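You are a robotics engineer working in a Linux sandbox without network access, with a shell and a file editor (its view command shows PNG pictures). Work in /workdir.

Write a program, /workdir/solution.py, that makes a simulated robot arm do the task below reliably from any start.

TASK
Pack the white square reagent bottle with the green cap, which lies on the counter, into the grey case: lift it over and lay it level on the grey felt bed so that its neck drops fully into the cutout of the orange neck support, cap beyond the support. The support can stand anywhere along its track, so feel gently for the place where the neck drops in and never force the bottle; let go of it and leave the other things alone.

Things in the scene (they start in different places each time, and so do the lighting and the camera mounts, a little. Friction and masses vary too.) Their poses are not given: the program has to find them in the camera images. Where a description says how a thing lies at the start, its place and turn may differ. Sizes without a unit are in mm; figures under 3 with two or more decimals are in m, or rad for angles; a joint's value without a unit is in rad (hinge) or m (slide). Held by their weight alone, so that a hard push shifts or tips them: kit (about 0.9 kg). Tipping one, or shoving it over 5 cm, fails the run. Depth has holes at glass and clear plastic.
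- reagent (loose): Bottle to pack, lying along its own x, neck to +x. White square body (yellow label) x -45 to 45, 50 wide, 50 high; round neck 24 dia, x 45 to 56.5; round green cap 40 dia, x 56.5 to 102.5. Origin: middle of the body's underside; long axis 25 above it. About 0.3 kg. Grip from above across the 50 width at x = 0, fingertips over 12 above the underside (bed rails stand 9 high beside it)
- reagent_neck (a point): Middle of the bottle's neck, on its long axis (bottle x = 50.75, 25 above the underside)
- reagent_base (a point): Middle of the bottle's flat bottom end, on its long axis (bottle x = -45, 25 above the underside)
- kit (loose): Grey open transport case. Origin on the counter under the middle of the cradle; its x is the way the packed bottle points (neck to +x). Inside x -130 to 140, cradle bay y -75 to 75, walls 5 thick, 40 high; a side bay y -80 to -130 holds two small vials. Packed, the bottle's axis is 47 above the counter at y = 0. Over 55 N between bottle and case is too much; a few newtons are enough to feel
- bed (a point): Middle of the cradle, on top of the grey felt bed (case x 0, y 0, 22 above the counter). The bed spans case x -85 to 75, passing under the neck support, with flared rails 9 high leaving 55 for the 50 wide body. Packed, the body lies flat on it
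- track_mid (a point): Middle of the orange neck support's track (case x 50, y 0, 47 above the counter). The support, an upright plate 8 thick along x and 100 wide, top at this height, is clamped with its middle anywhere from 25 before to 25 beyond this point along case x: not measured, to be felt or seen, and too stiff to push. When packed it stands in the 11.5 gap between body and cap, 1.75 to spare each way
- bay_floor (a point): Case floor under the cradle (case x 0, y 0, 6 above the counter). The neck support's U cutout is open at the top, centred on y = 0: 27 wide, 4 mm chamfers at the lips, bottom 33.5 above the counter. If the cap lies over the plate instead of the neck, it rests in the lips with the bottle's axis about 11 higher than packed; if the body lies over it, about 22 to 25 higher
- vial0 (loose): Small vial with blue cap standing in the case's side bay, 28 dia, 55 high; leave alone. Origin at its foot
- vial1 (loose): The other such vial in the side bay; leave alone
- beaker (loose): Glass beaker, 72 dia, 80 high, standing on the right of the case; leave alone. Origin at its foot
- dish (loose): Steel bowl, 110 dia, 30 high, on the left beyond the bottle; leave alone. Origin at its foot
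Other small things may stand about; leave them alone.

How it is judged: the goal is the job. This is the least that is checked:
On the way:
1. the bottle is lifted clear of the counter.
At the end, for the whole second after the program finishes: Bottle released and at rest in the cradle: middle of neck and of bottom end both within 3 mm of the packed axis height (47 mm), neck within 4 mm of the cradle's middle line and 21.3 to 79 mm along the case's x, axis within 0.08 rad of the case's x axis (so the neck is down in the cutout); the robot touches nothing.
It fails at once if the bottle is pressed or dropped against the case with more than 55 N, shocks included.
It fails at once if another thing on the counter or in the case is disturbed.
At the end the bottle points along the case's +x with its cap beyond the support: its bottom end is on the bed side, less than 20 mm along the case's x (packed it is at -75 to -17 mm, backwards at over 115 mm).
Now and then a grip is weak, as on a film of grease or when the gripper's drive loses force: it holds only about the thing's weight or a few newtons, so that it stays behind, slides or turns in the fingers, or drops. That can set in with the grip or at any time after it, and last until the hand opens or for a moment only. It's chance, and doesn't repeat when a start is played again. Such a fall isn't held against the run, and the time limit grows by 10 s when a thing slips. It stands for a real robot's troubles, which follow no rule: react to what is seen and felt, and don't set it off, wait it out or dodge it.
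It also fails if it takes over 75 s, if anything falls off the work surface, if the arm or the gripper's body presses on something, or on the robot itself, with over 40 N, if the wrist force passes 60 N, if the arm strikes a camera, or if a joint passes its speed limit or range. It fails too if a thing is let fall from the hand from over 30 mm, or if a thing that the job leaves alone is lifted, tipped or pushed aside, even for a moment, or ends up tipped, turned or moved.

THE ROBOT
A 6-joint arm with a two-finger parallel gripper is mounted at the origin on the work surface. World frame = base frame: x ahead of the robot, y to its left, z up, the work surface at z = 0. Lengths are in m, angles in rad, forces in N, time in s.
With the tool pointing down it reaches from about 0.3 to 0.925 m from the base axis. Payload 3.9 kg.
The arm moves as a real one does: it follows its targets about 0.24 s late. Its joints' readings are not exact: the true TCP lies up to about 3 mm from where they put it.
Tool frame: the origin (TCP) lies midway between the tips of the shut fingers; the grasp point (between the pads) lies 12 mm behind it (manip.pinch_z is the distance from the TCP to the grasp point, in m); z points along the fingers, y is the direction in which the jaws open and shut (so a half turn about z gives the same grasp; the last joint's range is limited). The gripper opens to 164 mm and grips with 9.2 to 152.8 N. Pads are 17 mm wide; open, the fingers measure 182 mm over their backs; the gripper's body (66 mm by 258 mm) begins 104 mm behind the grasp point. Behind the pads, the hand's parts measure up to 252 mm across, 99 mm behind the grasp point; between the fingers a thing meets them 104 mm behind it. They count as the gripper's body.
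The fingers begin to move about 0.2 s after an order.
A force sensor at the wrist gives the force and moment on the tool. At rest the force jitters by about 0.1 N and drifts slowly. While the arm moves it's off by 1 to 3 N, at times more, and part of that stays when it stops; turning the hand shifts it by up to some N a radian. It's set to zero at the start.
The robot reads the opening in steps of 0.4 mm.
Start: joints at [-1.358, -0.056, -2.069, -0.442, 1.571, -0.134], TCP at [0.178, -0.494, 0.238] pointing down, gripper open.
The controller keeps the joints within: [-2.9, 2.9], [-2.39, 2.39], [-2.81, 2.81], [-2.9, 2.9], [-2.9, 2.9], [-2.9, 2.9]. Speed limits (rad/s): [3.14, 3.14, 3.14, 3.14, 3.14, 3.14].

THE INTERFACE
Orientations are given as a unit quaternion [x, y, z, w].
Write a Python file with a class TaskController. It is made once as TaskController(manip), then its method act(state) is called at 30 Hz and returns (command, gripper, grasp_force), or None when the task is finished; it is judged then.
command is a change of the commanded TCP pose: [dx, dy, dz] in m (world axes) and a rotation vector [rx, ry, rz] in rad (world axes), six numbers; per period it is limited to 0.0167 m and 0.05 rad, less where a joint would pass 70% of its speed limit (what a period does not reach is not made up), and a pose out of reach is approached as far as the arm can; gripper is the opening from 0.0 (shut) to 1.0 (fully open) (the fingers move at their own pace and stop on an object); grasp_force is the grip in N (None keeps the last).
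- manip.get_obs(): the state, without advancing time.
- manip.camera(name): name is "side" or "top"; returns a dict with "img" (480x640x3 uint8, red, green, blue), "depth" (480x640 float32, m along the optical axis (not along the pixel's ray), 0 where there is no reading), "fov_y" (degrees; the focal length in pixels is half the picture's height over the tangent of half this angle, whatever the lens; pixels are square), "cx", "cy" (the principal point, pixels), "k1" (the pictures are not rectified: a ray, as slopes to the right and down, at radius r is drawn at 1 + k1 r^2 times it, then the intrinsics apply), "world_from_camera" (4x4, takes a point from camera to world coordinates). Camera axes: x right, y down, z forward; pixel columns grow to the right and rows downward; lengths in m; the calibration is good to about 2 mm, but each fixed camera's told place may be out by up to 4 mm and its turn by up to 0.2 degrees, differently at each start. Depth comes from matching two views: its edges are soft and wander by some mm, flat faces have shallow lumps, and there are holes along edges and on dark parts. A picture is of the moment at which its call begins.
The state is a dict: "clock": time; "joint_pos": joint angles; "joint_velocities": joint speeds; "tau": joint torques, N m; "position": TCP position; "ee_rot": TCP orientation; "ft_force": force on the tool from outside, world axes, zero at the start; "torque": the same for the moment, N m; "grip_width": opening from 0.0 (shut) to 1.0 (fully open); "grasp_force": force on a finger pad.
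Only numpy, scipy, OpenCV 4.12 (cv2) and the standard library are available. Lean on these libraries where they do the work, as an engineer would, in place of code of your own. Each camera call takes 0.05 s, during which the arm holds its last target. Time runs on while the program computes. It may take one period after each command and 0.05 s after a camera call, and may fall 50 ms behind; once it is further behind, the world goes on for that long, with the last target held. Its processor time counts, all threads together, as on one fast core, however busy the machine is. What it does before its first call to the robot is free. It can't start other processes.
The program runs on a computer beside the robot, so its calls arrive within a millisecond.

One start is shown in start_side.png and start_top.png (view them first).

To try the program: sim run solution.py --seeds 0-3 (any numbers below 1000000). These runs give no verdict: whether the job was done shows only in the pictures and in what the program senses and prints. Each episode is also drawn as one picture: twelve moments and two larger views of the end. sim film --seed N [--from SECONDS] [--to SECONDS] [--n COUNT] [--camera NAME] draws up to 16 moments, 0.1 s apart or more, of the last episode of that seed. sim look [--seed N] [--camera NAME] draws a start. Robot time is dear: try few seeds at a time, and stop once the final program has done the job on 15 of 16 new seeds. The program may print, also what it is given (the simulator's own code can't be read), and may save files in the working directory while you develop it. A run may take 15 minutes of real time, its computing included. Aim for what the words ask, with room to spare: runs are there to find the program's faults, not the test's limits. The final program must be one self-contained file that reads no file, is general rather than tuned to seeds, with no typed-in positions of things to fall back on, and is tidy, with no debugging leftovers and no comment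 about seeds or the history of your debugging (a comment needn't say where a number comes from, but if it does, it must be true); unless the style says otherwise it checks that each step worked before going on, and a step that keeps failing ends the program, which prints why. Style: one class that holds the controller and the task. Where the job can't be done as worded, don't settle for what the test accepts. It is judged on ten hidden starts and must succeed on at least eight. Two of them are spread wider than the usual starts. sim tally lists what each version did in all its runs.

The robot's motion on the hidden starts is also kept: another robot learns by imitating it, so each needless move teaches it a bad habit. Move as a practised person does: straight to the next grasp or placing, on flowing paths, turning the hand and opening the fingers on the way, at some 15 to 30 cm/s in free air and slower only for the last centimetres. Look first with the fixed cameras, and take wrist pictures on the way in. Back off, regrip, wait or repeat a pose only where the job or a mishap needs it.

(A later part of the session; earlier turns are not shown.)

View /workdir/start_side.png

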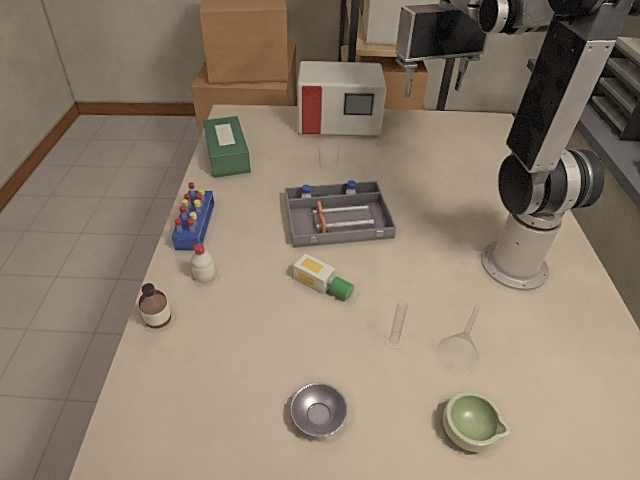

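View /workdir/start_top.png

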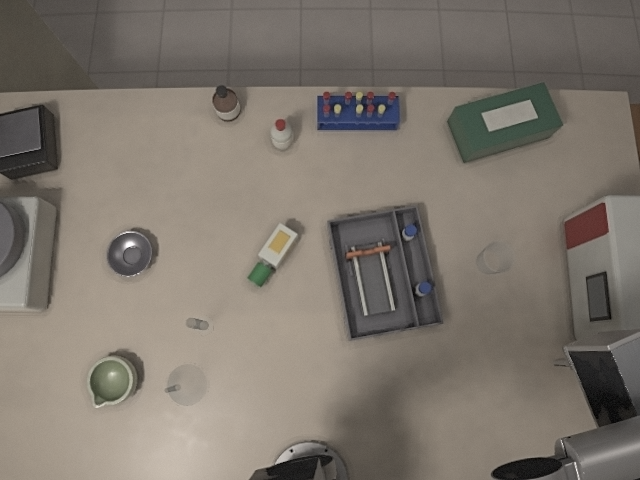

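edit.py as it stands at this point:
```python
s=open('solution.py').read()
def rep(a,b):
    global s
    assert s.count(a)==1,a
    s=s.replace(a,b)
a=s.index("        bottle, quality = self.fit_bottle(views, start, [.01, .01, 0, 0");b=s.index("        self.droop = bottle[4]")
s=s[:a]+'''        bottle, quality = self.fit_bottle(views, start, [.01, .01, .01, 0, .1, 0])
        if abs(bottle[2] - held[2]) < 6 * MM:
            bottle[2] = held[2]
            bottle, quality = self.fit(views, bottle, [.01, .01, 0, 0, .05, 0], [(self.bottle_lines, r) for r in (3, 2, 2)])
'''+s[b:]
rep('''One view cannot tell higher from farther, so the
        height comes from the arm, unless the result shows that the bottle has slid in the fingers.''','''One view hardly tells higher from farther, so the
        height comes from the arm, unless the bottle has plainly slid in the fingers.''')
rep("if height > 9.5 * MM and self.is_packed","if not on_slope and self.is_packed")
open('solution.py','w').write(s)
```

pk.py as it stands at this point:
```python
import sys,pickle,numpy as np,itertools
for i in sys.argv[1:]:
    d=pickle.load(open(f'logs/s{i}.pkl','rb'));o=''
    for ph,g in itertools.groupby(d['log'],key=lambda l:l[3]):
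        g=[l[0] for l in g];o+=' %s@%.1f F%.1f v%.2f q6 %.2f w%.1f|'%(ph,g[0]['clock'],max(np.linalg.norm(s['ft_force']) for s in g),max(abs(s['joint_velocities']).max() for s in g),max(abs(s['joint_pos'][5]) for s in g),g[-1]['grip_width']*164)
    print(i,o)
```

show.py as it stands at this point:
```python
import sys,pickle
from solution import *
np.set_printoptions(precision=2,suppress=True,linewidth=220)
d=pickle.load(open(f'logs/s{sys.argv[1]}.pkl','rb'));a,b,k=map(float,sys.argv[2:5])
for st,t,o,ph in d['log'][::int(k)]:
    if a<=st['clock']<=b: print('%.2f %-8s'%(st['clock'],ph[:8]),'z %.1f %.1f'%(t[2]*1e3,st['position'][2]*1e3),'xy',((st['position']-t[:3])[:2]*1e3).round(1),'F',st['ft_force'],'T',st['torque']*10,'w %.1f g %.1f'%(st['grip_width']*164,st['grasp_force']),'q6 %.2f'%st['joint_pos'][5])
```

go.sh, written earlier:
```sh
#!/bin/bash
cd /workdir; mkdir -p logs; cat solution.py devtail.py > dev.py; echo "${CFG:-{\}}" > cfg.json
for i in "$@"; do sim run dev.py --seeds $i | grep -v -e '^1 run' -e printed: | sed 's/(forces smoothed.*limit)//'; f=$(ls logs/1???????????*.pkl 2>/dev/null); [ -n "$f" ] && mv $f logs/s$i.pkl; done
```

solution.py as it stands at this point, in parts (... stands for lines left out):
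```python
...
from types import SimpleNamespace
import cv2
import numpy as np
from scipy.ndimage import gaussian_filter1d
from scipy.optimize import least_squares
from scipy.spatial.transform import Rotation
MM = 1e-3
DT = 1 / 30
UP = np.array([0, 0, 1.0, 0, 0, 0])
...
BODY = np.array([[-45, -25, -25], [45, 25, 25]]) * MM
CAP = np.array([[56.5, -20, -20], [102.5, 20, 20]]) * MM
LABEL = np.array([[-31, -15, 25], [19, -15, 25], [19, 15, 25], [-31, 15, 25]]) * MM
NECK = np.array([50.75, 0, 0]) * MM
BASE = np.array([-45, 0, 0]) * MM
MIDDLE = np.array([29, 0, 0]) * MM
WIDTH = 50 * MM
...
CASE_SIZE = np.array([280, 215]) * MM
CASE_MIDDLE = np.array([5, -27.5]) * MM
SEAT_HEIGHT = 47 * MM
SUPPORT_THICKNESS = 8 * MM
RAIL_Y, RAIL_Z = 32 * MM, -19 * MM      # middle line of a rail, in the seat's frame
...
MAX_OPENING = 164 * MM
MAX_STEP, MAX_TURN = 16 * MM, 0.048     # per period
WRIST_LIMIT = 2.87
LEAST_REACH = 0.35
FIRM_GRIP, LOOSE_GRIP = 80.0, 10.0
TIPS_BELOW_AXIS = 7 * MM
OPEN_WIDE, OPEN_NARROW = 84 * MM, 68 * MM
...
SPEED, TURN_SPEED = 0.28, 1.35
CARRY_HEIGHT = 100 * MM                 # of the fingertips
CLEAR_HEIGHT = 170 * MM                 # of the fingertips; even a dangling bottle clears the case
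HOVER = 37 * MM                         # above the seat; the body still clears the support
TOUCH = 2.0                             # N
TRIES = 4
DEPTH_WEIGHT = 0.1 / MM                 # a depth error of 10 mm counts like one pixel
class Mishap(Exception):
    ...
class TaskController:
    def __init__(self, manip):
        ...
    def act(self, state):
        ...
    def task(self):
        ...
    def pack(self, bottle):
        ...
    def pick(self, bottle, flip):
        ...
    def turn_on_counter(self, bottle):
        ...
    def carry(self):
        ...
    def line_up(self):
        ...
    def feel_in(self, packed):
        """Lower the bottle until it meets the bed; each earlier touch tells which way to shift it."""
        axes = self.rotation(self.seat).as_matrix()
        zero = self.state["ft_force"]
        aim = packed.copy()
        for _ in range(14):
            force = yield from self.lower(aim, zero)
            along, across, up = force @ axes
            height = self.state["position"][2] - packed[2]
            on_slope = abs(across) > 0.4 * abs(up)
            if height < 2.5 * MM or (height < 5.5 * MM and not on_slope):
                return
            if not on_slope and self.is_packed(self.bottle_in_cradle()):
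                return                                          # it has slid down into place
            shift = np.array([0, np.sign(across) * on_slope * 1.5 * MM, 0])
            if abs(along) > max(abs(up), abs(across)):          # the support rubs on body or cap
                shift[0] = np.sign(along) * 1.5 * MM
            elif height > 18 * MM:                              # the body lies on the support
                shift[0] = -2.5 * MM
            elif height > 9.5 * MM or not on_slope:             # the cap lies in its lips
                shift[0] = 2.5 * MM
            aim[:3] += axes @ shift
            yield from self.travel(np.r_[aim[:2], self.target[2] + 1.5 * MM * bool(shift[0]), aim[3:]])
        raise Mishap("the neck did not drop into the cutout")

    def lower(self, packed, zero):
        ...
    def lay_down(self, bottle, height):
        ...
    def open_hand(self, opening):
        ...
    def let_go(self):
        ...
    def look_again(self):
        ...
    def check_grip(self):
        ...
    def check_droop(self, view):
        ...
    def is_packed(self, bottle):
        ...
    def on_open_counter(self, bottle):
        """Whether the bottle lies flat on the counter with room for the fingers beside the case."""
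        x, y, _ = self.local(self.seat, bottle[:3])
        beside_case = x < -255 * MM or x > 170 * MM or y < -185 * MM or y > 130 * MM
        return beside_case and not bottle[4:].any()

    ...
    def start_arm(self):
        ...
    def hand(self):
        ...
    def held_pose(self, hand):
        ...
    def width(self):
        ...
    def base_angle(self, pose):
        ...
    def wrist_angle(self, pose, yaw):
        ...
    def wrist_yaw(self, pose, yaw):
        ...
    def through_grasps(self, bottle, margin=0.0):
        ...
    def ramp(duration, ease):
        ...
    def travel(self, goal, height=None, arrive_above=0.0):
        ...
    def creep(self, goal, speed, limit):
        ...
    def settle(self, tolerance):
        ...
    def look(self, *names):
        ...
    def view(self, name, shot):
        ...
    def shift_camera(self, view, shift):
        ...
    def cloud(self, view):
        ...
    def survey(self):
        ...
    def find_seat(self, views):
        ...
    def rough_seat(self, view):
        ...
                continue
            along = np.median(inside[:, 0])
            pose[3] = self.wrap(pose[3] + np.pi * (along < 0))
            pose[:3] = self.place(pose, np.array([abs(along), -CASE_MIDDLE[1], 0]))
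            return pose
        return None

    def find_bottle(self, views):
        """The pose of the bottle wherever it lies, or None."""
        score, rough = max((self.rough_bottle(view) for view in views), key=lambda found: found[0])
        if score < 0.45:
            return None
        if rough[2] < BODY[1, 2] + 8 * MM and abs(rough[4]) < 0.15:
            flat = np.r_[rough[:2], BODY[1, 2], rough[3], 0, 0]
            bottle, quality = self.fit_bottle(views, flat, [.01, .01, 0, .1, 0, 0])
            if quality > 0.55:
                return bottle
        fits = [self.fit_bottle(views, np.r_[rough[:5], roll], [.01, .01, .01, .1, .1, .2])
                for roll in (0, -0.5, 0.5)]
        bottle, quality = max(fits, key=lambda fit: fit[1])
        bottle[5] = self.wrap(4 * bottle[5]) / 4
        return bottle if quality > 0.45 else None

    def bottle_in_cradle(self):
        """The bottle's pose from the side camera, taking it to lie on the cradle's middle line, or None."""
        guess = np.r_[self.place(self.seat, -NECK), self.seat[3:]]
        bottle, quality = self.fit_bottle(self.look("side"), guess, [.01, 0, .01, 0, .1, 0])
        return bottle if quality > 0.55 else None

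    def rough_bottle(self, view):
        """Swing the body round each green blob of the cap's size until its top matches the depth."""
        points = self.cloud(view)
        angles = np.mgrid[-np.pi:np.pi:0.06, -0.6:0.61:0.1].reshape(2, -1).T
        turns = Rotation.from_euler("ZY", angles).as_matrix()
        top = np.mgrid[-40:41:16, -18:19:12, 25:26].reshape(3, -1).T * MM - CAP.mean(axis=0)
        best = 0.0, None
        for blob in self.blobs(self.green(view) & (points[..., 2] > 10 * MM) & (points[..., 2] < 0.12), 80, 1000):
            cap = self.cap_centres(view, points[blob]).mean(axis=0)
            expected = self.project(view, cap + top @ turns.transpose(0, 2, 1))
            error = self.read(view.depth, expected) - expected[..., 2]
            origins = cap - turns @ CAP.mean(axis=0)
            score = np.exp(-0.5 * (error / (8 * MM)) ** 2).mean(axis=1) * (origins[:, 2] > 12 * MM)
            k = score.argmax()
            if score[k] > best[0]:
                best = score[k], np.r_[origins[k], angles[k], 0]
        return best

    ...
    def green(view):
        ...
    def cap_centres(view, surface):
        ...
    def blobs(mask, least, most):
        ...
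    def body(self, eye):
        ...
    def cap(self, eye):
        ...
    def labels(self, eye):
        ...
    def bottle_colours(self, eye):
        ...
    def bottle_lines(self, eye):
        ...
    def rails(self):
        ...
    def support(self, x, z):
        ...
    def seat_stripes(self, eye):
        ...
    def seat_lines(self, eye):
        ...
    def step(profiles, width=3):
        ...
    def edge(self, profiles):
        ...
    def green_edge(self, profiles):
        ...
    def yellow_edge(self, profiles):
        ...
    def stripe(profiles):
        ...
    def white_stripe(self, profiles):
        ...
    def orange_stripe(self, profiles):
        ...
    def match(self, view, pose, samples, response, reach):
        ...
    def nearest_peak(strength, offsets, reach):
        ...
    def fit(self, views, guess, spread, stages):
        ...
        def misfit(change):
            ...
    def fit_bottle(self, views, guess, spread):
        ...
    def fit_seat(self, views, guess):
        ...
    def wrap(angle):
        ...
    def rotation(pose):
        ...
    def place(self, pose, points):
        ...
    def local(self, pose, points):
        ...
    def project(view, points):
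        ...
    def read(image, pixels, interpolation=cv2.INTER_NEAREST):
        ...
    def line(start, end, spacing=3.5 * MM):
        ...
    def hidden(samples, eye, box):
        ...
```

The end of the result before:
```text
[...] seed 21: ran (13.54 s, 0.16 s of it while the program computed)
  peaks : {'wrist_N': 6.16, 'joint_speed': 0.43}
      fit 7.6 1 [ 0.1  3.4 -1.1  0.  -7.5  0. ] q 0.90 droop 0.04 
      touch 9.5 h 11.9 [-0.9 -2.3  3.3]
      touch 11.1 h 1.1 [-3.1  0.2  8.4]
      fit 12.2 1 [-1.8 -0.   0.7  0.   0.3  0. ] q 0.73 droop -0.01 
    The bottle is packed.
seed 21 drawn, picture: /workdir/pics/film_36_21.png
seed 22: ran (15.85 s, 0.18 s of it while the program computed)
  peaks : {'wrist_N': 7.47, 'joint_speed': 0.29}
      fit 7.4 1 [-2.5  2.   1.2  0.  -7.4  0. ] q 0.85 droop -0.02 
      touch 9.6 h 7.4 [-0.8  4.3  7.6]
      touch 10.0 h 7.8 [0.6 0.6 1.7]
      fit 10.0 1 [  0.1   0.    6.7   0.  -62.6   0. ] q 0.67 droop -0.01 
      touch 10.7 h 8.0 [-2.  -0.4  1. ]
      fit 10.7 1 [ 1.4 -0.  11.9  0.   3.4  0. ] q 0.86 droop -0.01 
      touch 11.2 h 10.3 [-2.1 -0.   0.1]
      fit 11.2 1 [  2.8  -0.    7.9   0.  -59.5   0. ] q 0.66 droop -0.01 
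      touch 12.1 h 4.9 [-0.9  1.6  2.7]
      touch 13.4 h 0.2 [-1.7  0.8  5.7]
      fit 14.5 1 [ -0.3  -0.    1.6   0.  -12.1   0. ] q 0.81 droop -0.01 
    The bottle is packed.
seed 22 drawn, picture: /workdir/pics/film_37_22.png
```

```bash
cd /workdir; cat > edit.py <<'E'
s=open('solution.py').read()
def rep(a,b):
    global s
    assert s.count(a)==1,a
    s=s.replace(a,b)
rep('''self.target[2] + 1.5 * MM * bool(shift[0]), aim[3:]])
''','''self.target[2] + 1.5 * MM, aim[3:]])
            yield from [self.target] * 4                        # the last touch fades as the arm catches up
''')
rep("np.sign(across) * on_slope * 1.5 * MM","np.sign(across) * on_slope * 2 * MM")
open('solution.py','w').write(s)
E
python3 edit.py; sed -i 's/yield from \[self.target\] \* 4                        #/yield from (self.target for _ in range(4))          #/' solution.py
CFG='{"open":[0.0,0.9,56]}' ./go.sh 23; CFG='{"open":[0.9,0.4,58]}' ./go.sh 24; CFG='{"open":[1.75,0.4,58]}' ./go.sh 25;  CFG='{"open":[1.0,0.1,51]}' ./go.sh 26
```

```text
seed 23: ran (16.48 s, 0.15 s of it while the program computed)
  peaks : {'wrist_N': 4.9, 'joint_speed': 0.24}
    Try 1 at 5.4 s: the bottle has turned in the fingers.
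    While letting go: the bottle slipped out of the fingers.
      fit 6.3 2 [-1.2 -2.8  0.  52.8  0.   0. ] q 0.76 droop 0.39 [ 532.8  257.5   25.  -148.8    0.     0. ]
      fit 11.2 1 [ 1.4  2.8  1.3  0.  -8.1  0. ] q 0.87 droop 0.00 
      touch 14.0 h 0.7 [-1.5  0.1  6.5]
      fit 15.1 1 [ 0.2 -0.   1.1  0.  -6.1  0. ] q 0.74 droop -0.01 
    The bottle is packed.
seed 23 drawn, picture: /workdir/pics/film_38_23.png
seed 24: ran (17.43 s, 0.13 s of it while the program computed)
  peaks : {'wrist_N': 4.69, 'joint_speed': 0.24}
    Try 1 at 6.5 s: the bottle slipped out of the fingers.
      fit 7.7 2 [ 1.  -3.5  0.  56.2  0.   0. ] q 0.84 droop -0.03 [592.6  64.9  25.  394.6   0.    0. ]
      fit 12.1 1 [ 0.2  4.4  2.1  0.  -2.1  0. ] q 0.88 droop -0.03 
      touch 15.0 h 0.6 [-0.8  1.   5.6]
      fit 16.1 1 [ 0.6  0.   1.4  0.  -9.   0. ] q 0.85 droop -0.00 
    The bottle is packed.
seed 24 drawn, picture: /workdir/pics/film_39_24.png
seed 25: ran (12.21 s, 0.44 s of it while the program computed)
  peaks : {'wrist_N': 4.63, 'joint_speed': 0.28}
    Try 1 at 6.5 s: the bottle has turned in the fingers.
    While letting go: the bottle slipped out of the fingers.
      fit 7.5 2 [ -2.3 -10.7  -0.2 114.2  -7.3 -20.9] q 0.82 droop 0.46 [ 513.1 -103.1   45.5  -87.4   -7.3  -20.9]
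      fit 7.5 2 [  -1.6   -8.9   -7.4  122.   -29.3 -566.8] q 0.60 droop 0.46 [  513.6  -103.9    43.4   -79.6   -29.3 -1066.8]
      fit 7.5 2 [ -1.8 -11.1   3.5 115.4 -21.6   0.2] q 0.60 droop 0.46 [ 513.4 -104.    43.5  -86.2  -21.6  500.2]
      fit 10.6 2 [ -2.3   0.9   0.9  -4.6  -5.3 -31.6] q 0.86 droop 0.46 [ 513.3 -102.4   46.2  -86.2   -5.3  -31.6]
      fit 10.6 2 [ -2.3   0.4   1.2  -4.5  -5.2 468.4] q 0.85 droop 0.46 [ 513.3 -102.4   46.2  -86.1   -5.2  -31.6]
      fit 10.6 2 [  -2.2   -0.7    1.6   22.3   -4.7 -133.4] q 0.56 droop 0.46 [ 513.2 -104.7   46.4  -59.3   -4.7  366.6]
    The bottle is packed.
seed 25 drawn, picture: /workdir/pics/film_40_25.png
seed 26: ran (16.97 s, 0.14 s of it while the program computed)
  peaks : {'wrist_N': 5.53, 'joint_speed': 0.29}
    Try 1 at 6.1 s: the bottle slipped out of the fingers.
      fit 7.4 2 [ 3.7 -4.9  0.  85.2  0.   0. ] q 0.86 droop -0.03 [462.6 135.9  25.  543.6   0.    0. ]
      fit 11.6 1 [  0.2   5.1   2.7   0.  -20.8   0. ] q 0.87 droop -0.02 
      touch 14.5 h 0.7 [-1.1  0.6  4.3]
      fit 15.6 1 [  1.2  -0.   -0.1   0.  -34.8   0. ] q 0.81 droop -0.02 
    The bottle is packed.
seed 26 drawn, picture: /workdir/pics/film_41_26.png
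```

```bash
cd /workdir; CFG='{"open":[1.45,0.4,58]}' ./go.sh 25 27;  CFG='{"open":[1.7,0.4,58]}' ./go.sh 28 29; CFG='{"open":[1.0,0.04,50]}' ./go.sh 30
```

View /workdir/pics/film_40_25.png

```text
seed 25: ran (22.86 s, 0.38 s of it while the program computed)
  peaks : {'wrist_N': 24.2, 'joint_speed': 0.28}
    Try 1 at 6.4 s: the bottle has turned in the fingers.
    While letting go: the bottle slipped out of the fingers.
      fit 7.4 2 [ -5.1  -8.2  -1.7 215.  -94.9 183. ] q 0.83 droop 0.36 [ 515.3  -94.4   50.1 -166.6    5.1  183. ]
      fit 7.4 2 [  -4.6   -8.2   -6.2  238.7  -91.  -429.5] q 0.60 droop 0.36 [ 515.   -96.4   50.2 -142.9    9.  -929.5]
      fit 7.4 2 [ -5.7  -7.5   6.3 249.  -76.  -41.2] q 0.57 droop 0.36 [ 514.6  -95.6   53.8 -132.6   24.   458.8]
      fit 10.5 2 [ -2.1  -3.1   0.6  36.7   8.3 190.2] q 0.82 droop 0.36 [ 515.4  -93.4   50.9 -164.9    8.3  190.2]
      fit 10.5 2 [  -2.3   -4.4   -0.1   48.6   20.5 -427.2] q 0.51 droop 0.36 [ 515.   -94.2   52.3 -153.    20.5 -927.2]
      fit 10.5 2 [  -2.1   -2.4    2.    36.7    8.3 -309.6] q 0.82 droop 0.36 [ 515.4  -93.4   50.9 -164.9    8.3  190.4]
      fit 17.4 1 [ -0.1   6.    3.3   0.  -28.5   0. ] q 0.75 droop 0.00 
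      touch 20.4 h 1.4 [-0.2  2.   2. ]
      fit 21.5 1 [  0.2  -0.   -1.8   0.  -25.8   0. ] q 0.85 droop -0.03 
    The bottle is packed.
seed 25 drawn, picture: /workdir/pics/film_42_25.png
seed 27: ran (17.29 s, 0.12 s of it while the program computed)
  peaks : {'wrist_N': 6.03, 'joint_speed': 0.26}
    Try 1 at 6.7 s: the bottle slipped out of the fingers.
      fit 8.0 2 [-2.1 -1.3  0.  17.7  0.   0. ] q 0.80 droop -0.01 [524.8 -95.3  25.   56.1   0.    0. ]
      fit 11.9 1 [ 0.3  4.9  1.4  0.  -8.5  0. ] q 0.82 droop 0.01 
      touch 14.8 h 0.5 [-1.6  1.   6.4]
      fit 15.9 1 [  0.9  -0.    0.5   0.  -23.6   0. ] q 0.75 droop -0.01 
    The bottle is packed.
seed 27 drawn, picture: /workdir/pics/film_43_27.png
seed 28: ran (2.43 s, 0.73 s of it while the program computed)
  peaks : {'wrist_N': 0.05, 'joint_speed': 0.0}
    Try 1 at 0.0 s: the bottle is not in view.
    Try 2 at 0.0 s: the bottle is not in view.
    Try 3 at 0.0 s: the bottle is not in view.
    Try 4 at 0.0 s: the bottle is not in view.
    Gave up after 4 tries.
seed 29: ran (13.14 s, 0.42 s of it while the program computed)
  peaks : {'wrist_N': 5.47, 'joint_speed': 0.23}
    Try 1 at 7.1 s: the bottle slipped out of the fingers.
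      fit 8.5 2 [ -6.6  -5.6   5.4 137.6   7.  -35.5] q 0.82 droop -0.04 [ 594.5 -183.    46.6 -184.     7.   -35.5]
      fit 8.5 2 [  -4.6  -13.1    2.2  154.5   94.4 -721.8] q 0.56 droop -0.04 [  594.9  -188.3    49.4  -167.1    94.4 -1221.8]
      fit 8.5 2 [  -6.6   -2.4    7.5  138.6    7.5 -535. ] q 0.82 droop -0.04 [ 594.5 -183.1   46.6 -183.     7.5  -35. ]
      fit 11.6 2 [ -3.4   0.8   0.4 -12.1   1.3 -30.7] q 0.79 droop -0.04 [ 594.3 -182.7   46.5 -153.7    1.3  -30.7]
      fit 11.6 2 [ -3.3   0.4   0.6 -10.3   0.4 465.6] q 0.79 droop -0.04 [ 594.3 -182.8   46.4 -151.9    0.4  -34.4]
      fit 11.6 2 [  -3.8   -0.2    2.1   13.6    2.9 -103.5] q 0.55 droop -0.04 [ 593.7 -184.6   47.8 -128.     2.9  396.5]
    The bottle is packed.
seed 29 drawn, picture: /workdir/pics/film_45_29.png
seed 30: ran (13.84 s, 0.16 s of it while the program computed)
  peaks : {'wrist_N': 5.93, 'joint_speed': 0.49}
      fit 7.7 1 [-0.6  4.6  0.6  0.   5.4  0. ] q 0.81 droop 0.00 
      touch 9.9 h 6.8 [-0.7  2.2  4.8]
      touch 11.4 h 0.3 [-1.1  0.3  5. ]
      fit 12.5 1 [ 0.1 -0.  -0.2  0.   5.8  0. ] q 0.85 droop 0.00 
    The bottle is packed.
seed 30 drawn, picture: /workdir/pics/film_46_30.png
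```

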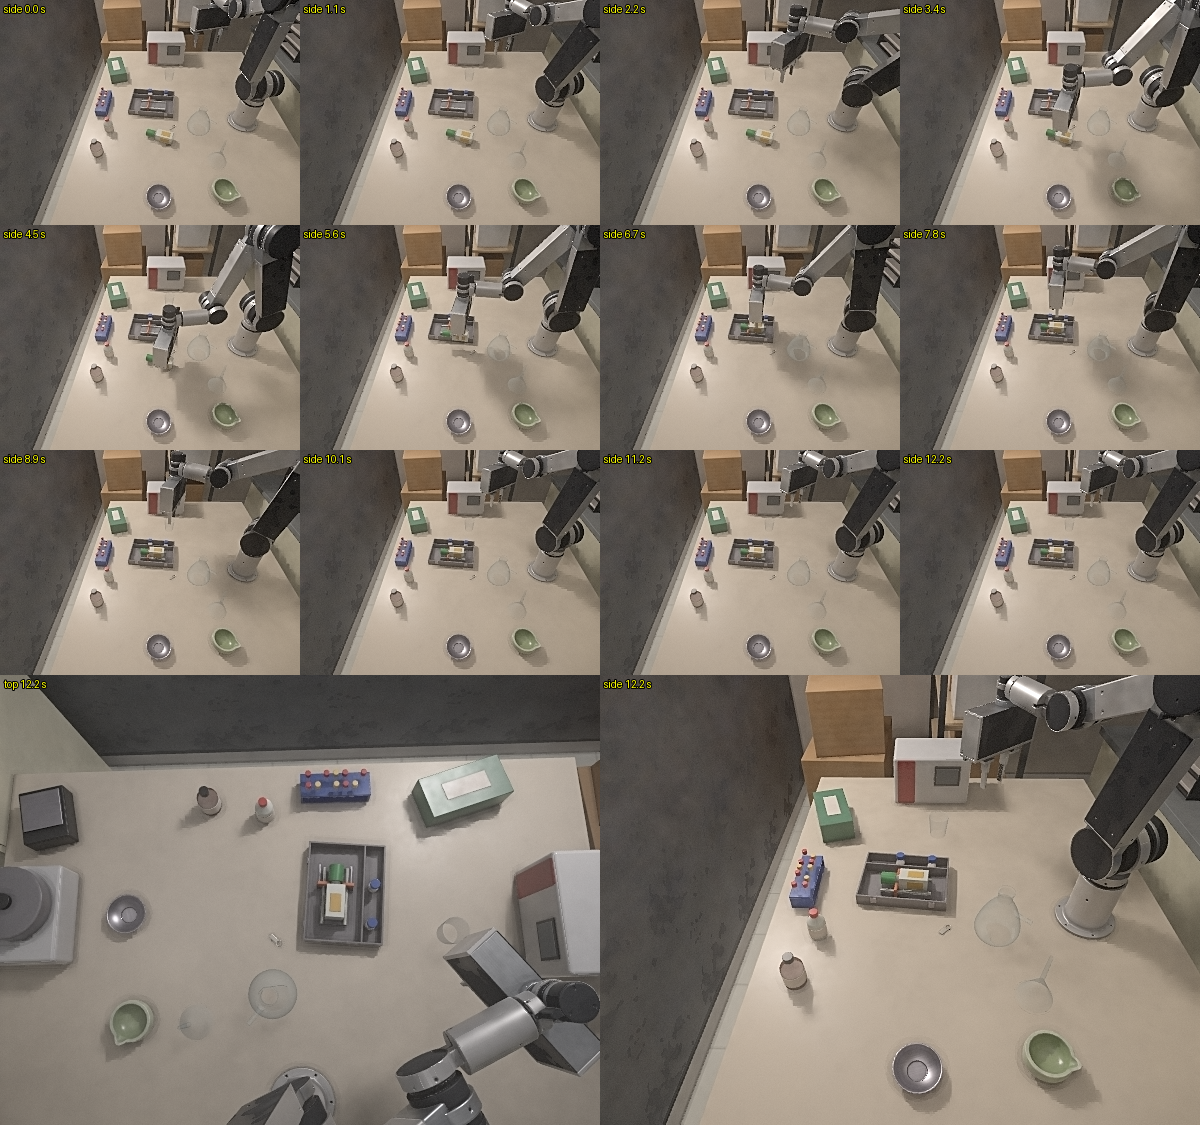

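```bash
cd /workdir; python3 pk.py 25; cat > t4.py <<'E'
from solution import *
import pickle
L=pickle.load(open('logs/s28.pkl','rb'));s=TaskController(None);vs=[s.view(*x[:2]) for x in L['shots'][:2]]
cv2.imwrite('pics/z.png',np.vstack([np.hstack([v.img[:,:,::-1],np.dstack([s.green(v)*255,(v.depth==0)*255,s.green(v)*255]).astype('u1')]) for v in vs]))
for v in vs: print(s.rough_bottle(v),[len(b[0]) for b in s.blobs(s.green(v),20,1e5)])
E
python3 t4.py
```

View /workdir/pics/z.png

```text
25  pick@0.0 F4.1 v0.87 q6 0.45 w50.9| carry@4.3 F5.7 v0.73 q6 0.45 w58.1| let_go@6.4 F25.7 v0.62 q6 0.24 w68.0| look_again@7.4 F3.2 v0.61 q6 0.24 w68.0| pick@10.5 F4.1 v0.68 q6 0.27 w54.1| carry@15.7 F4.0 v0.44 q6 0.26 w49.7| line_up@17.4 F3.0 v0.22 q6 0.24 w49.7| feel_in@17.7 F3.1 v0.24 q6 0.24 w49.7| open_hand@20.4 F2.9 v0.01 q6 0.24 w54.5| travel@20.7 F2.0 v0.59 q6 0.24 w68.0| settle@21.5 F0.4 v0.39 q6 0.24 w68.0| task@21.5 F1.3 v0.33 q6 0.24 w68.0|
(np.float64(0.927332057489871), array([ 7.84158788e-01, -4.48465046e-01,  5.70935161e-02,  1.77840735e+00,
        1.11022302e-16,  0.00000000e+00])) [147, 25, 352]
(np.float64(0.7696754915410832), array([ 4.76498419e-01,  2.63278254e-01,  2.63675689e-02, -1.52159265e+00,
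        1.11022302e-16,  0.00000000e+00])) [1626, 306]
```

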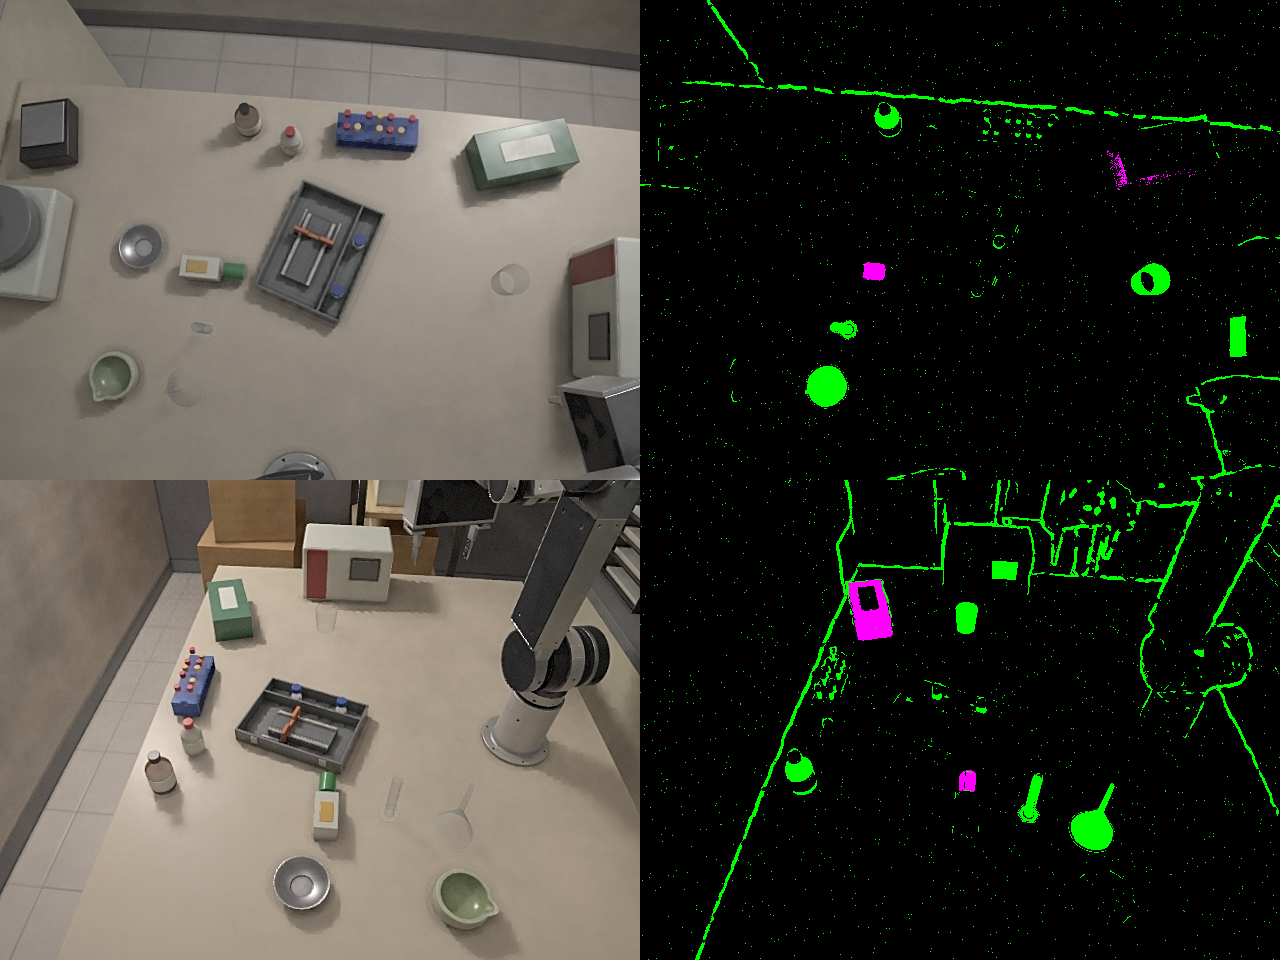

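```bash
cd /workdir; cat > edit.py <<'E'
s=open('solution.py').read()
def rep(a,b):
    global s
    assert s.count(a)==1,a
    s=s.replace(a,b)
a=s.index("    def find_bottle(");b=s.index("    def bottle_in_cradle(")
s=s[:a]+'''    def find_bottle(self, views):
        """The pose of the bottle wherever it lies, or None; the model's fit rules out other green things."""
        candidates = sorted((found for view in views for found in self.rough_bottles(view)), key=lambda c: -c[0])
        fits = []
        for _, rough in candidates:
            if rough[2] < BODY[1, 2] + 10 * MM and abs(rough[4]) < 0.15:
                fits.append(self.fit_bottle(views, np.r_[rough[:2], BODY[1, 2], rough[3], 0, 0], [.01, .01, 0, .1, 0, 0]))
                if fits[-1][1] > 0.62:
                    return fits[-1][0]
        for _, rough in candidates[:4]:
            fits += [self.fit_bottle(views, np.r_[rough[:5], roll], [.01, .01, .01, .1, .1, .2]) for roll in (0, -0.5, 0.5)]
            if max(quality for _, quality in fits) > 0.7:
                break
        bottle, quality = max(fits, key=lambda fit: fit[1], default=(None, 0))
        return np.r_[bottle[:5], self.wrap(4 * bottle[5]) / 4] if quality > 0.5 else None

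'''+s[b:]
rep("def rough_bottle(","def rough_bottles(")
rep('''until its top matches the depth."""''','''until its top matches the depth: (score, pose)."""''')
rep("        best = 0.0, None\n","")
rep('''            if score[k] > best[0]:
                best = score[k], np.r_[origins[k], angles[k], 0]
        return best
''','''            if score[k] > 0.4:
                yield score[k], np.r_[origins[k], angles[k], 0]
''')
rep("x < -255 * MM or x > 170 * MM or y < -185 * MM or y > 130 * MM","x < -270 * MM or x > 180 * MM or y < -195 * MM or y > 140 * MM")
open('solution.py','w').write(s)
s=open('devtail.py').read()
rep("        return r\n","""        if r is not None and 'weak' in CFG and s.t0 and 0<=st['clock']-s.t0-CFG['weak'][0]<CFG['weak'][1]: r=(r[0],r[1],9.2)
        return r
    def pick(s,b,flip):
        if 'weak' in CFG and not s.t0: b=np.r_[s.place(b,np.array([CFG['weak'][2]*MM,0,0])),b[3:]]
        yield from super().pick(b,flip)
""")
open('devtail.py','w').write(s)
E
python3 edit.py; python3 show.py 25 6.0 7.2 2; ./go.sh 28; CFG='{"weak":[0,3,-15]}' ./go.sh 31;  CFG='{"weak":[1.0,3,-30]}' ./go.sh 32
```

```text
6.06 carry    z 79.6 91.1 xy [-2.5 12.7] F [-0.84  0.04 -0.53] T [-1.8  -0.5  -0.06] w 56.1 g 0.0 q6 -0.21
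6.12 carry    z 78.2 88.1 xy [-1.7  7.5] F [-1.19 -0.48 -0.25] T [-1.23 -0.38 -0.06] w 57.7 g 0.0 q6 -0.22
6.19 carry    z 77.7 85.2 xy [-1.   4.2] F [-0.75  0.7   0.45] T [-0.45  0.08 -0.04] w 58.1 g 0.0 q6 -0.23
6.26 carry    z 77.6 83.0 xy [-0.1  2.2] F [ 0.16 -0.07  0.05] T [-0.55 -0.25 -0.05] w 58.1 g 0.0 q6 -0.23
6.33 carry    z 77.6 81.4 xy [0.4 1.1] F [-0.39  0.45  0.01] T [-0.32 -0.47 -0.11] w 58.1 g 0.0 q6 -0.24
6.39 let_go   z 77.6 80.1 xy [0.4 0.6] F [-0.19 -0.17  0.2 ] T [-0.26 -0.29  0.04] w 56.5 g 0.0 q6 -0.24
6.51 let_go   z 78.0 79.7 xy [ 1.1 -0.8] F [-4.85 -2.43 13.13] T [-8.56 13.66 -1.22] w 41.8 g 5.3 q6 -0.24
6.58 let_go   z 79.1 79.9 xy [ 1.4 -1.5] F [-7.46 -2.82 18.48] T [-10.11  19.33  -1.38] w 32.2 g 7.8 q6 -0.24
6.64 let_go   z 83.2 80.2 xy [ 1.7 -1.7] F [-8.15 -1.93 23.14] T [-6.83 22.12 -1.23] w 22.3 g 9.6 q6 -0.24
6.71 let_go   z 90.9 80.2 xy [ 1.6 -1.7] F [-5.14 -4.14 17.33] T [-12.85  13.3   -0.57] w 13.9 g 63.9 q6 -0.24
6.78 let_go   z 101.9 80.6 xy [ 1.  -0.6] F [0.53 0.77 1.6 ] T [-0.06 -2.73 -0.01] w 19.1 g 0.4 q6 -0.24
6.84 let_go   z 114.4 82.0 xy [-0.8  0.2] F [-1.73 -0.17 -1.47] T [ 0.1   0.55 -0.03] w 27.8 g 0.0 q6 -0.24
6.91 let_go   z 127.1 87.4 xy [-1.   0.3] F [-0.98  0.03 -1.29] T [-0.15 -0.11 -0.06] w 37.4 g 0.0 q6 -0.24
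6.97 let_go   z 139.8 95.5 xy [-0.7  0.1] F [ 0.01  0.29 -0.11] T [-0.13 -0.15 -0.02] w 47.3 g 0.0 q6 -0.24
7.04 let_go   z 151.8 105.5 xy [-0.4 -0. ] F [-0.06 -1.6  -0.5 ] T [ 0.02 -0.06  0.07] w 57.3 g 0.0 q6 -0.24
7.11 let_go   z 161.3 116.6 xy [-0.1 -0.1] F [-0.16 -0.19 -0.83] T [-0.22 -0.23 -0.03] w 65.2 g 0.0 q6 -0.24
7.17 let_go   z 167.2 128.2 xy [ 0.1 -0.2] F [ 0.59 -0.21 -0.48] T [-0.19 -0.29 -0.14] w 67.2 g 0.0 q6 -0.24
seed 28: ran (12.53 s, 0.12 s of it while the program computed)
  peaks : {'wrist_N': 6.47, 'joint_speed': 0.53}
      fit 6.9 1 [-2.8  2.2 -1.1  0.  45.7  0. ] q 0.80 droop 0.13 
      touch 10.1 h 1.2 [-4.5 -0.5  5.1]
      fit 11.2 1 [  0.6   0.    0.9   0.  -14.1   0. ] q 0.80 droop 0.05 
    The bottle is packed.
seed 28 drawn, picture: /workdir/pics/film_47_28.png
seed 31: ran (12.68 s, 0.13 s of it while the program computed)
  peaks : {'wrist_N': 4.94, 'joint_speed': 0.26}
      fit 7.0 1 [ 14.4   2.9   0.7   0.  -22.7   0. ] q 0.71 droop -0.00 
      touch 10.2 h 0.9 [-0.9  0.5  3.8]
      fit 11.3 1 [  1.7  -0.    0.8   0.  -18.5   0. ] q 0.72 droop -0.02 
    The bottle is packed.
seed 31 drawn, picture: /workdir/pics/film_48_31.png
seed 32: ran (24.25 s, 0.13 s of it while the program computed)
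  peaks : {'wrist_N': 4.67, 'joint_speed': 0.23}
      fit 7.8 1 [  2.7   6.2  -2.    0.  -21.6   0. ] q 0.36 droop 0.24 
    Try 1 at 7.8 s: the bottle has shifted in the fingers.
      fit 13.9 2 [ 2.5 -4.   0.  62.   0.   0. ] q 0.79 droop 0.23 [ 613.4  321.7   25.  1300.4    0.     0. ]
      fit 18.9 1 [-5.6  7.  -0.4  0.  -6.6  0. ] q 0.81 droop 0.01 
      touch 21.8 h 0.6 [-1.2  0.1  4.7]
      fit 22.9 1 [  0.   -0.    0.4   0.  -14.5   0. ] q 0.78 droop -0.01 
    The bottle is packed.
seed 32 drawn, picture: /workdir/pics/film_49_32.png
```

```bash
cd /workdir; python3 show.py 28 4.2 7.1 3; sed -n 1,135p solution.py; awk 'length>120' solution.py
```

```bash
cd /workdir; ./go.sh 100 101 102 103 104 105 106 107 | grep -v drawn
```

```text
4.22 pick     z 18.0 28.2 xy [0.2 0.2] F [-0.27  0.24 -1.44] T [-0.08  0.06  0.01] w 83.9 g 0.0 q6 1.97
4.32 pick     z 18.0 23.0 xy [0.2 0.2] F [-0.89 -0.71 -0.06] T [-0.19 -0.01 -0.04] w 83.9 g 0.0 q6 1.97
4.42 pick     z 18.0 20.6 xy [0.3 0.2] F [ 0.07 -0.41  0.05] T [-0.12  0.07  0.01] w 83.9 g 0.0 q6 1.97
4.52 pick     z 18.0 19.4 xy [0.2 0.1] F [-0.21 -0.01  0.25] T [-0.19 -0.08 -0.03] w 74.8 g 0.0 q6 1.97
4.62 pick     z 18.0 18.9 xy [0.2 0. ] F [-0.39  0.08  0.47] T [-0.2  -0.13 -0.07] w 60.5 g 0.0 q6 1.97
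4.72 carry    z 18.0 18.7 xy [ 0.3 -0. ] F [-1.98 -0.31  4.45] T [-1.27  4.29 -0.41] w 49.7 g 79.8 q6 1.97
4.82 carry    z 20.9 18.7 xy [0.4 0.1] F [-2.46 -1.16  6.64] T [-3.44  6.76 -0.25] w 49.7 g 79.8 q6 1.97
4.92 carry    z 31.4 18.7 xy [0.3 0.1] F [ 1.38  1.03 -0.54] T [ 1.3  -3.02  0.15] w 49.7 g 49.2 q6 1.97
5.02 carry    z 49.2 20.1 xy [-1.1 -0.6] F [ 0.06 -0.57 -3.52] T [ 0.02 -0.76  0.01] w 49.7 g 42.2 q6 1.97
5.12 carry    z 68.8 27.5 xy [-2.   0.3] F [-1.15  0.02 -4.96] T [0.53 0.29 0.13] w 49.7 g 80.0 q6 1.97
5.22 carry    z 86.6 41.0 xy [-3.1  7.8] F [ 0.3   0.57 -3.52] T [ 0.72 -0.1   0.01] w 49.7 g 80.0 q6 1.97
5.32 carry    z 97.1 57.7 xy [-5.9 22.8] F [-0.06  0.89 -2.09] T [ 1.95  0.11 -0.09] w 49.7 g 80.0 q6 1.96
5.47 carry    z 100.0 80.6 xy [-8.3 36.4] F [ 1.11  0.94 -2.02] T [ 1.92 -0.01 -0.16] w 49.7 g 80.0 q6 1.89
5.57 carry    z 100.0 90.0 xy [-10.9  49.1] F [-0.27  0.45 -3.53] T [ 2.31  1.39 -0.08] w 49.7 g 80.0 q6 1.82
5.67 carry    z 100.0 96.0 xy [-11.3  56.1] F [ 1.07  1.61 -0.87] T [ 1.69  0.07 -0.01] w 49.7 g 80.0 q6 1.70
5.77 carry    z 100.0 98.4 xy [-11.9  59.2] F [-0.28  1.29 -3.88] T [ 0.86  0.36 -0.07] w 49.7 g 80.0 q6 1.56
5.87 carry    z 100.0 99.4 xy [-12.1  60.5] F [-0.54 -1.17 -2.53] T [ 0.53  0.1  -0.  ] w 49.7 g 80.0 q6 1.40
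5.97 carry    z 100.0 99.6 xy [-12.5  60.9] F [-1.09 -1.6  -2.54] T [0.39 0.21 0.08] w 49.7 g 80.0 q6 1.24
6.07 carry    z 99.9 99.6 xy [-12.7  61.2] F [-0.57  1.06 -3.3 ] T [ 0.34  0.22 -0.03] w 49.7 g 80.0 q6 1.07
6.17 carry    z 98.8 99.6 xy [-12.6  61. ] F [ 1.   -0.63 -1.9 ] T [ 0.19  0.11 -0.04] w 49.7 g 80.0 q6 0.90
6.27 carry    z 95.7 99.7 xy [-11.5  56.4] F [ 1.21  0.87 -1.66] T [-0.    0.05  0.04] w 49.7 g 80.0 q6 0.74
6.37 carry    z 90.7 98.8 xy [-9.4 44.1] F [ 0.2  -0.92 -3.08] T [-0.87  0.06  0.15] w 49.7 g 80.0 q6 0.58
6.47 carry    z 85.2 96.2 xy [-6.4 27.4] F [ 0.   -0.87 -3.  ] T [-1.94  0.04  0.15] w 49.7 g 80.0 q6 0.44
6.57 carry    z 80.8 92.7 xy [-3.3 14. ] F [ 0.1  -0.55 -2.06] T [-2.06  0.2   0.15] w 49.7 g 80.0 q6 0.35
6.67 carry    z 78.3 88.7 xy [-1.1  6.5] F [ 0.84 -0.62 -2.43] T [-1.39 -0.26  0.11] w 49.7 g 80.0 q6 0.29
6.77 carry    z 77.7 84.3 xy [-0.6  3. ] F [ 0.15 -0.23 -2.59] T [-0.61  0.21  0.  ] w 49.7 g 80.0 q6 0.27
6.87 carry    z 77.7 81.2 xy [-0.3  1.3] F [-0.02 -0.07 -3.37] T [-0.23  0.4   0.13] w 49.7 g 80.0 q6 0.26
7.02 line_up  z 77.8 78.8 xy [-0.1  0.4] F [ 0.26  0.25 -3.  ] T [-0.03  0.5   0.14] w 49.7 g 80.0 q6 0.25
"""Pack the reagent bottle into the case, its neck in the cutout of the neck support.

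The two fixed cameras find the bottle and the seat (the place where the neck belongs) by
fitting their models to the pictures. Just above the seat the bottle is measured again in the
fingers, which cancels the errors of cameras, arm and grasp. The rest of the way is felt.

A pose is (x, y, z, yaw, pitch, roll). The bottle's frame lies on its axis in the middle of the
body; the seat's frame lies where the middle of the packed neck belongs, x along the case.
The hand's angles are zero when it points down with its x along the world's x.
"""
from types import SimpleNamespace

import cv2
import numpy as np
from scipy.ndimage import gaussian_filter1d
from scipy.optimize import least_squares
from scipy.spatial.transform import Rotation

MM = 1e-3
DT = 1 / 30
UP = np.array([0, 0, 1.0, 0, 0, 0])

# Bottle
BODY = np.array([[-45, -25, -25], [45, 25, 25]]) * MM
CAP = np.array([[56.5, -20, -20], [102.5, 20, 20]]) * MM
LABEL = np.array([[-31, -15, 25], [19, -15, 25], [19, 15, 25], [-31, 15, 25]]) * MM
NECK = np.array([50.75, 0, 0]) * MM
BASE = np.array([-45, 0, 0]) * MM
MIDDLE = np.array([29, 0, 0]) * MM
WIDTH = 50 * MM

# Case
CASE_SIZE = np.array([280, 215]) * MM
CASE_MIDDLE = np.array([5, -27.5]) * MM
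SEAT_HEIGHT = 47 * MM
SUPPORT_THICKNESS = 8 * MM
RAIL_Y, RAIL_Z = 32 * MM, -19 * MM      # middle line of a rail, in the seat's frame

# Robot
MAX_OPENING = 164 * MM
MAX_STEP, MAX_TURN = 16 * MM, 0.048     # per period
WRIST_LIMIT = 2.87
LEAST_REACH = 0.35
FIRM_GRIP, LOOSE_GRIP = 80.0, 10.0
TIPS_BELOW_AXIS = 7 * MM
OPEN_WIDE, OPEN_NARROW = 84 * MM, 68 * MM

# Motion
SPEED, TURN_SPEED = 0.28, 1.35
CARRY_HEIGHT = 100 * MM                 # of the fingertips
CLEAR_HEIGHT = 170 * MM                 # of the fingertips; even a dangling bottle clears the case
HOVER = 37 * MM                         # above the seat; the body still clears the support
TOUCH = 2.0                             # N
TRIES = 4

DEPTH_WEIGHT = 0.1 / MM                 # a depth error of 10 mm counts like one pixel


class Mishap(Exception):
    """A step went wrong in a way that another try may mend."""


class TaskController:
    def __init__(self, manip):
        self.manip = manip
        self.rays = {}
        self.camera_shift = {"top": np.zeros(3), "side": np.zeros(3)}
        self.state = self.target = self.start = self.arm_offset = None
        self.opening, self.grip_force = MAX_OPENING, FIRM_GRIP
        self.seat = None
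        self.spot = None        # the bottle's first pose: a free place on the counter
        self.holding = False
        self.flip = 0.0         # hand's yaw less the held bottle's: none or a half turn
        self.axis_height = 0.0  # of the held bottle's axis above the fingertips
        self.droop = 0.0        # how far the held bottle has turned cap down in the fingers
        self.script = self.task()

    def act(self, state):
        """Send the step towards the hand pose that the task asks for next."""
        self.state = state
        if self.target is None:
            self.start_arm()
        goal = next(self.script, None)
        if goal is None:
            return None
        step = goal - self.target
        step /= max(1, np.linalg.norm(step[:3]) / MAX_STEP, np.linalg.norm(step[3:]) / MAX_TURN)
        turn = self.rotation(self.target + step) * self.rotation(self.target).inv()
        self.target = self.target + step
        return np.r_[step[:3], turn.as_rotvec()], self.opening / MAX_OPENING, self.grip_force

    # ------------------------------------------------------------------ the task

    def task(self):
        for attempt in range(TRIES):
            try:
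                bottle = (yield from self.look_again()) if self.spot is not None else self.survey()
                if not self.is_packed(bottle):
                    yield from self.pack(bottle)
                print("The bottle is packed.")
                return
            except Mishap as mishap:
                print(f"Try {attempt + 1} at {self.state['clock']:.1f} s: {mishap}.")
            yield from self.let_go()
        print(f"Gave up after {TRIES} tries.")

    def pack(self, bottle):
        if not self.through_grasps(bottle):
            bottle = yield from self.turn_on_counter(bottle)
        yield from self.pick(bottle, min(self.through_grasps(bottle))[1])
        yield from self.carry()
        packed = yield from self.line_up()
        yield from self.feel_in(packed)
        yield from self.open_hand(OPEN_NARROW)
        yield from self.travel(self.target + 80 * MM * UP)
        yield from self.settle(15 * MM)
        if not self.is_packed(self.bottle_in_cradle()):
            raise Mishap("the released bottle does not lie in the cradle")

    def pick(self, bottle, flip):
        """Grip the body squarely from above, tilting the hand if the bottle lies askew."""
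        tilt = np.clip(bottle[4:], -0.4, 0.4) * np.cos(flip)
        grasp = np.r_[bottle[:3], self.wrist_yaw(bottle, bottle[3] + flip), tilt]
        grasp[:3] = self.place(grasp, -TIPS_BELOW_AXIS * UP[:3])
        self.opening, self.grip_force = OPEN_WIDE, FIRM_GRIP
        height = max(self.target[2], CARRY_HEIGHT)
        if self.on_open_counter(bottle):
            yield from self.travel(grasp, height, 75 * MM)
            yield from self.settle(12 * MM)
        else:
            self.opening = OPEN_NARROW
            above = np.r_[self.place(grasp, 45 * MM * UP[:3]), grasp[3:]]
            yield from self.travel(above, max(height, above[2] + 20 * MM), 20 * MM)
            yield from self.settle(3 * MM)
            if (yield from self.creep(grasp, 20 * MM, 6.0)) and self.target[2] > grasp[2] + 18 * MM:
            bottle, quality = self.fit(views, bottle, [.01, .01, 0, 0, .05, 0], [(self.bottle_lines, r) for r in (3, 2, 2)])
                fits.append(self.fit_bottle(views, np.r_[rough[:2], BODY[1, 2], rough[3], 0, 0], [.01, .01, 0, .1, 0, 0]))
            fits += [self.fit_bottle(views, np.r_[rough[:5], roll], [.01, .01, .01, .1, .1, .2]) for roll in (0, -0.5, 0.5)]
        return (cv2.inRange(cv2.cvtColor(view.img, cv2.COLOR_RGB2HSV), (42, 40, 25), (80, 255, 255)) > 0) & (view.depth > 0)
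```

```text
seed 100: ran (24.75 s, 0.13 s of it while the program computed)
  peaks : {'wrist_N': 9.36, 'joint_speed': 0.43}
    Try 1 at 12.1 s: the bottle slipped out of the fingers.
      fit 13.5 2 [ -1.3   1.6   0.  -27.5   0.    0. ] q 0.66 droop 0.00 [  497.2   274.4    25.  -3109.1     0.      0. ]
      fit 19.3 1 [-2.9 -1.8  1.7  0.   0.6  0. ] q 0.79 droop 0.02 
      touch 22.3 h -0.1 [-1.3  0.2  4.6]
      fit 23.4 1 [  1.4  -0.    0.3   0.  -20.    0. ] q 0.77 droop 0.00 
    The bottle is packed.
seed 101: ran (13.64 s, 0.16 s of it while the program computed)
  peaks : {'wrist_N': 5.25, 'joint_speed': 0.34}
      fit 8.2 1 [-2.   2.8  2.1  0.   1.   0. ] q 0.73 droop -0.04 
      touch 11.2 h 0.2 [-1.9  0.5  5.5]
      fit 12.3 1 [  1.1  -0.    0.2   0.  -18.9   0. ] q 0.91 droop 0.00 
    The bottle is packed.
seed 102: ran (13.08 s, 0.13 s of it while the program computed)
  peaks : {'wrist_N': 5.02, 'joint_speed': 0.31}
      fit 7.8 1 [  0.    2.9   1.9   0.  -11.3   0. ] q 0.73 droop -0.02 
      touch 10.6 h 1.3 [-2.   0.2  6.7]
      fit 11.7 1 [ 0.3  0.   1.1  0.  -8.7  0. ] q 0.83 droop -0.01 
    The bottle is packed.
seed 103: ran (13.53 s, 0.08 s of it while the program computed)
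  peaks : {'wrist_N': 7.02, 'joint_speed': 0.25}
      fit 7.2 1 [-1.2  7.4 -4.1  0.  74.9  0. ] q 0.84 droop 0.11 
      touch 9.8 h 8.8 [-1.1  1.6  3.4]
      touch 11.1 h 3.0 [-1.5  0.5  7.3]
      fit 12.2 1 [  0.4  -0.    1.1   0.  -14.4   0. ] q 0.86 droop 0.08 
    The bottle is packed.
seed 104: ran (11.97 s, 0.16 s of it while the program computed)
  peaks : {'wrist_N': 6.55, 'joint_speed': 0.25}
      fit 6.7 1 [ -2.8   1.6  -0.1   0.  -16.7   0. ] q 0.81 droop 0.01 
      touch 9.5 h 0.9 [-1.3 -0.   6.1]
      fit 10.6 1 [  0.6  -0.    0.4   0.  -26.6   0. ] q 0.79 droop -0.02 
    The bottle is packed.
seed 105: ran (12.05 s, 0.13 s of it while the program computed)
  peaks : {'wrist_N': 5.1, 'joint_speed': 0.23}
      fit 6.8 1 [ -1.    3.    0.7   0.  -17.1   0. ] q 0.80 droop -0.03 
      touch 9.6 h 1.1 [-1.3  0.4  4.2]
      fit 10.7 1 [  0.6  -0.    0.9   0.  -16.5   0. ] q 0.86 droop -0.02 
    The bottle is packed.
seed 106: ran (13.5 s, 0.12 s of it while the program computed)
  peaks : {'wrist_N': 6.33, 'joint_speed': 0.35}
      fit 8.1 1 [-2.9  2.   1.9  0.  -7.2  0. ] q 0.82 droop -0.01 
      touch 11.1 h 0.0 [-1.4 -0.   4.9]
      fit 12.2 1 [ 0.4  0.   1.2  0.  -7.1  0. ] q 0.68 droop -0.01 
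    The bottle is packed.
seed 107: ran (12.57 s, 0.15 s of it while the program computed)
  peaks : {'wrist_N': 6.17, 'joint_speed': 0.56}
      fit 7.4 1 [ -5.   -0.2  -0.3   0.  -17.1   0. ] q 0.81 droop -0.01 
      touch 10.1 h 1.7 [-1.1  1.1  8.1]
      fit 11.2 1 [ 0.1 -0.   1.1  0.   4.6  0. ] q 0.68 droop -0.02 
    The bottle is packed.
```

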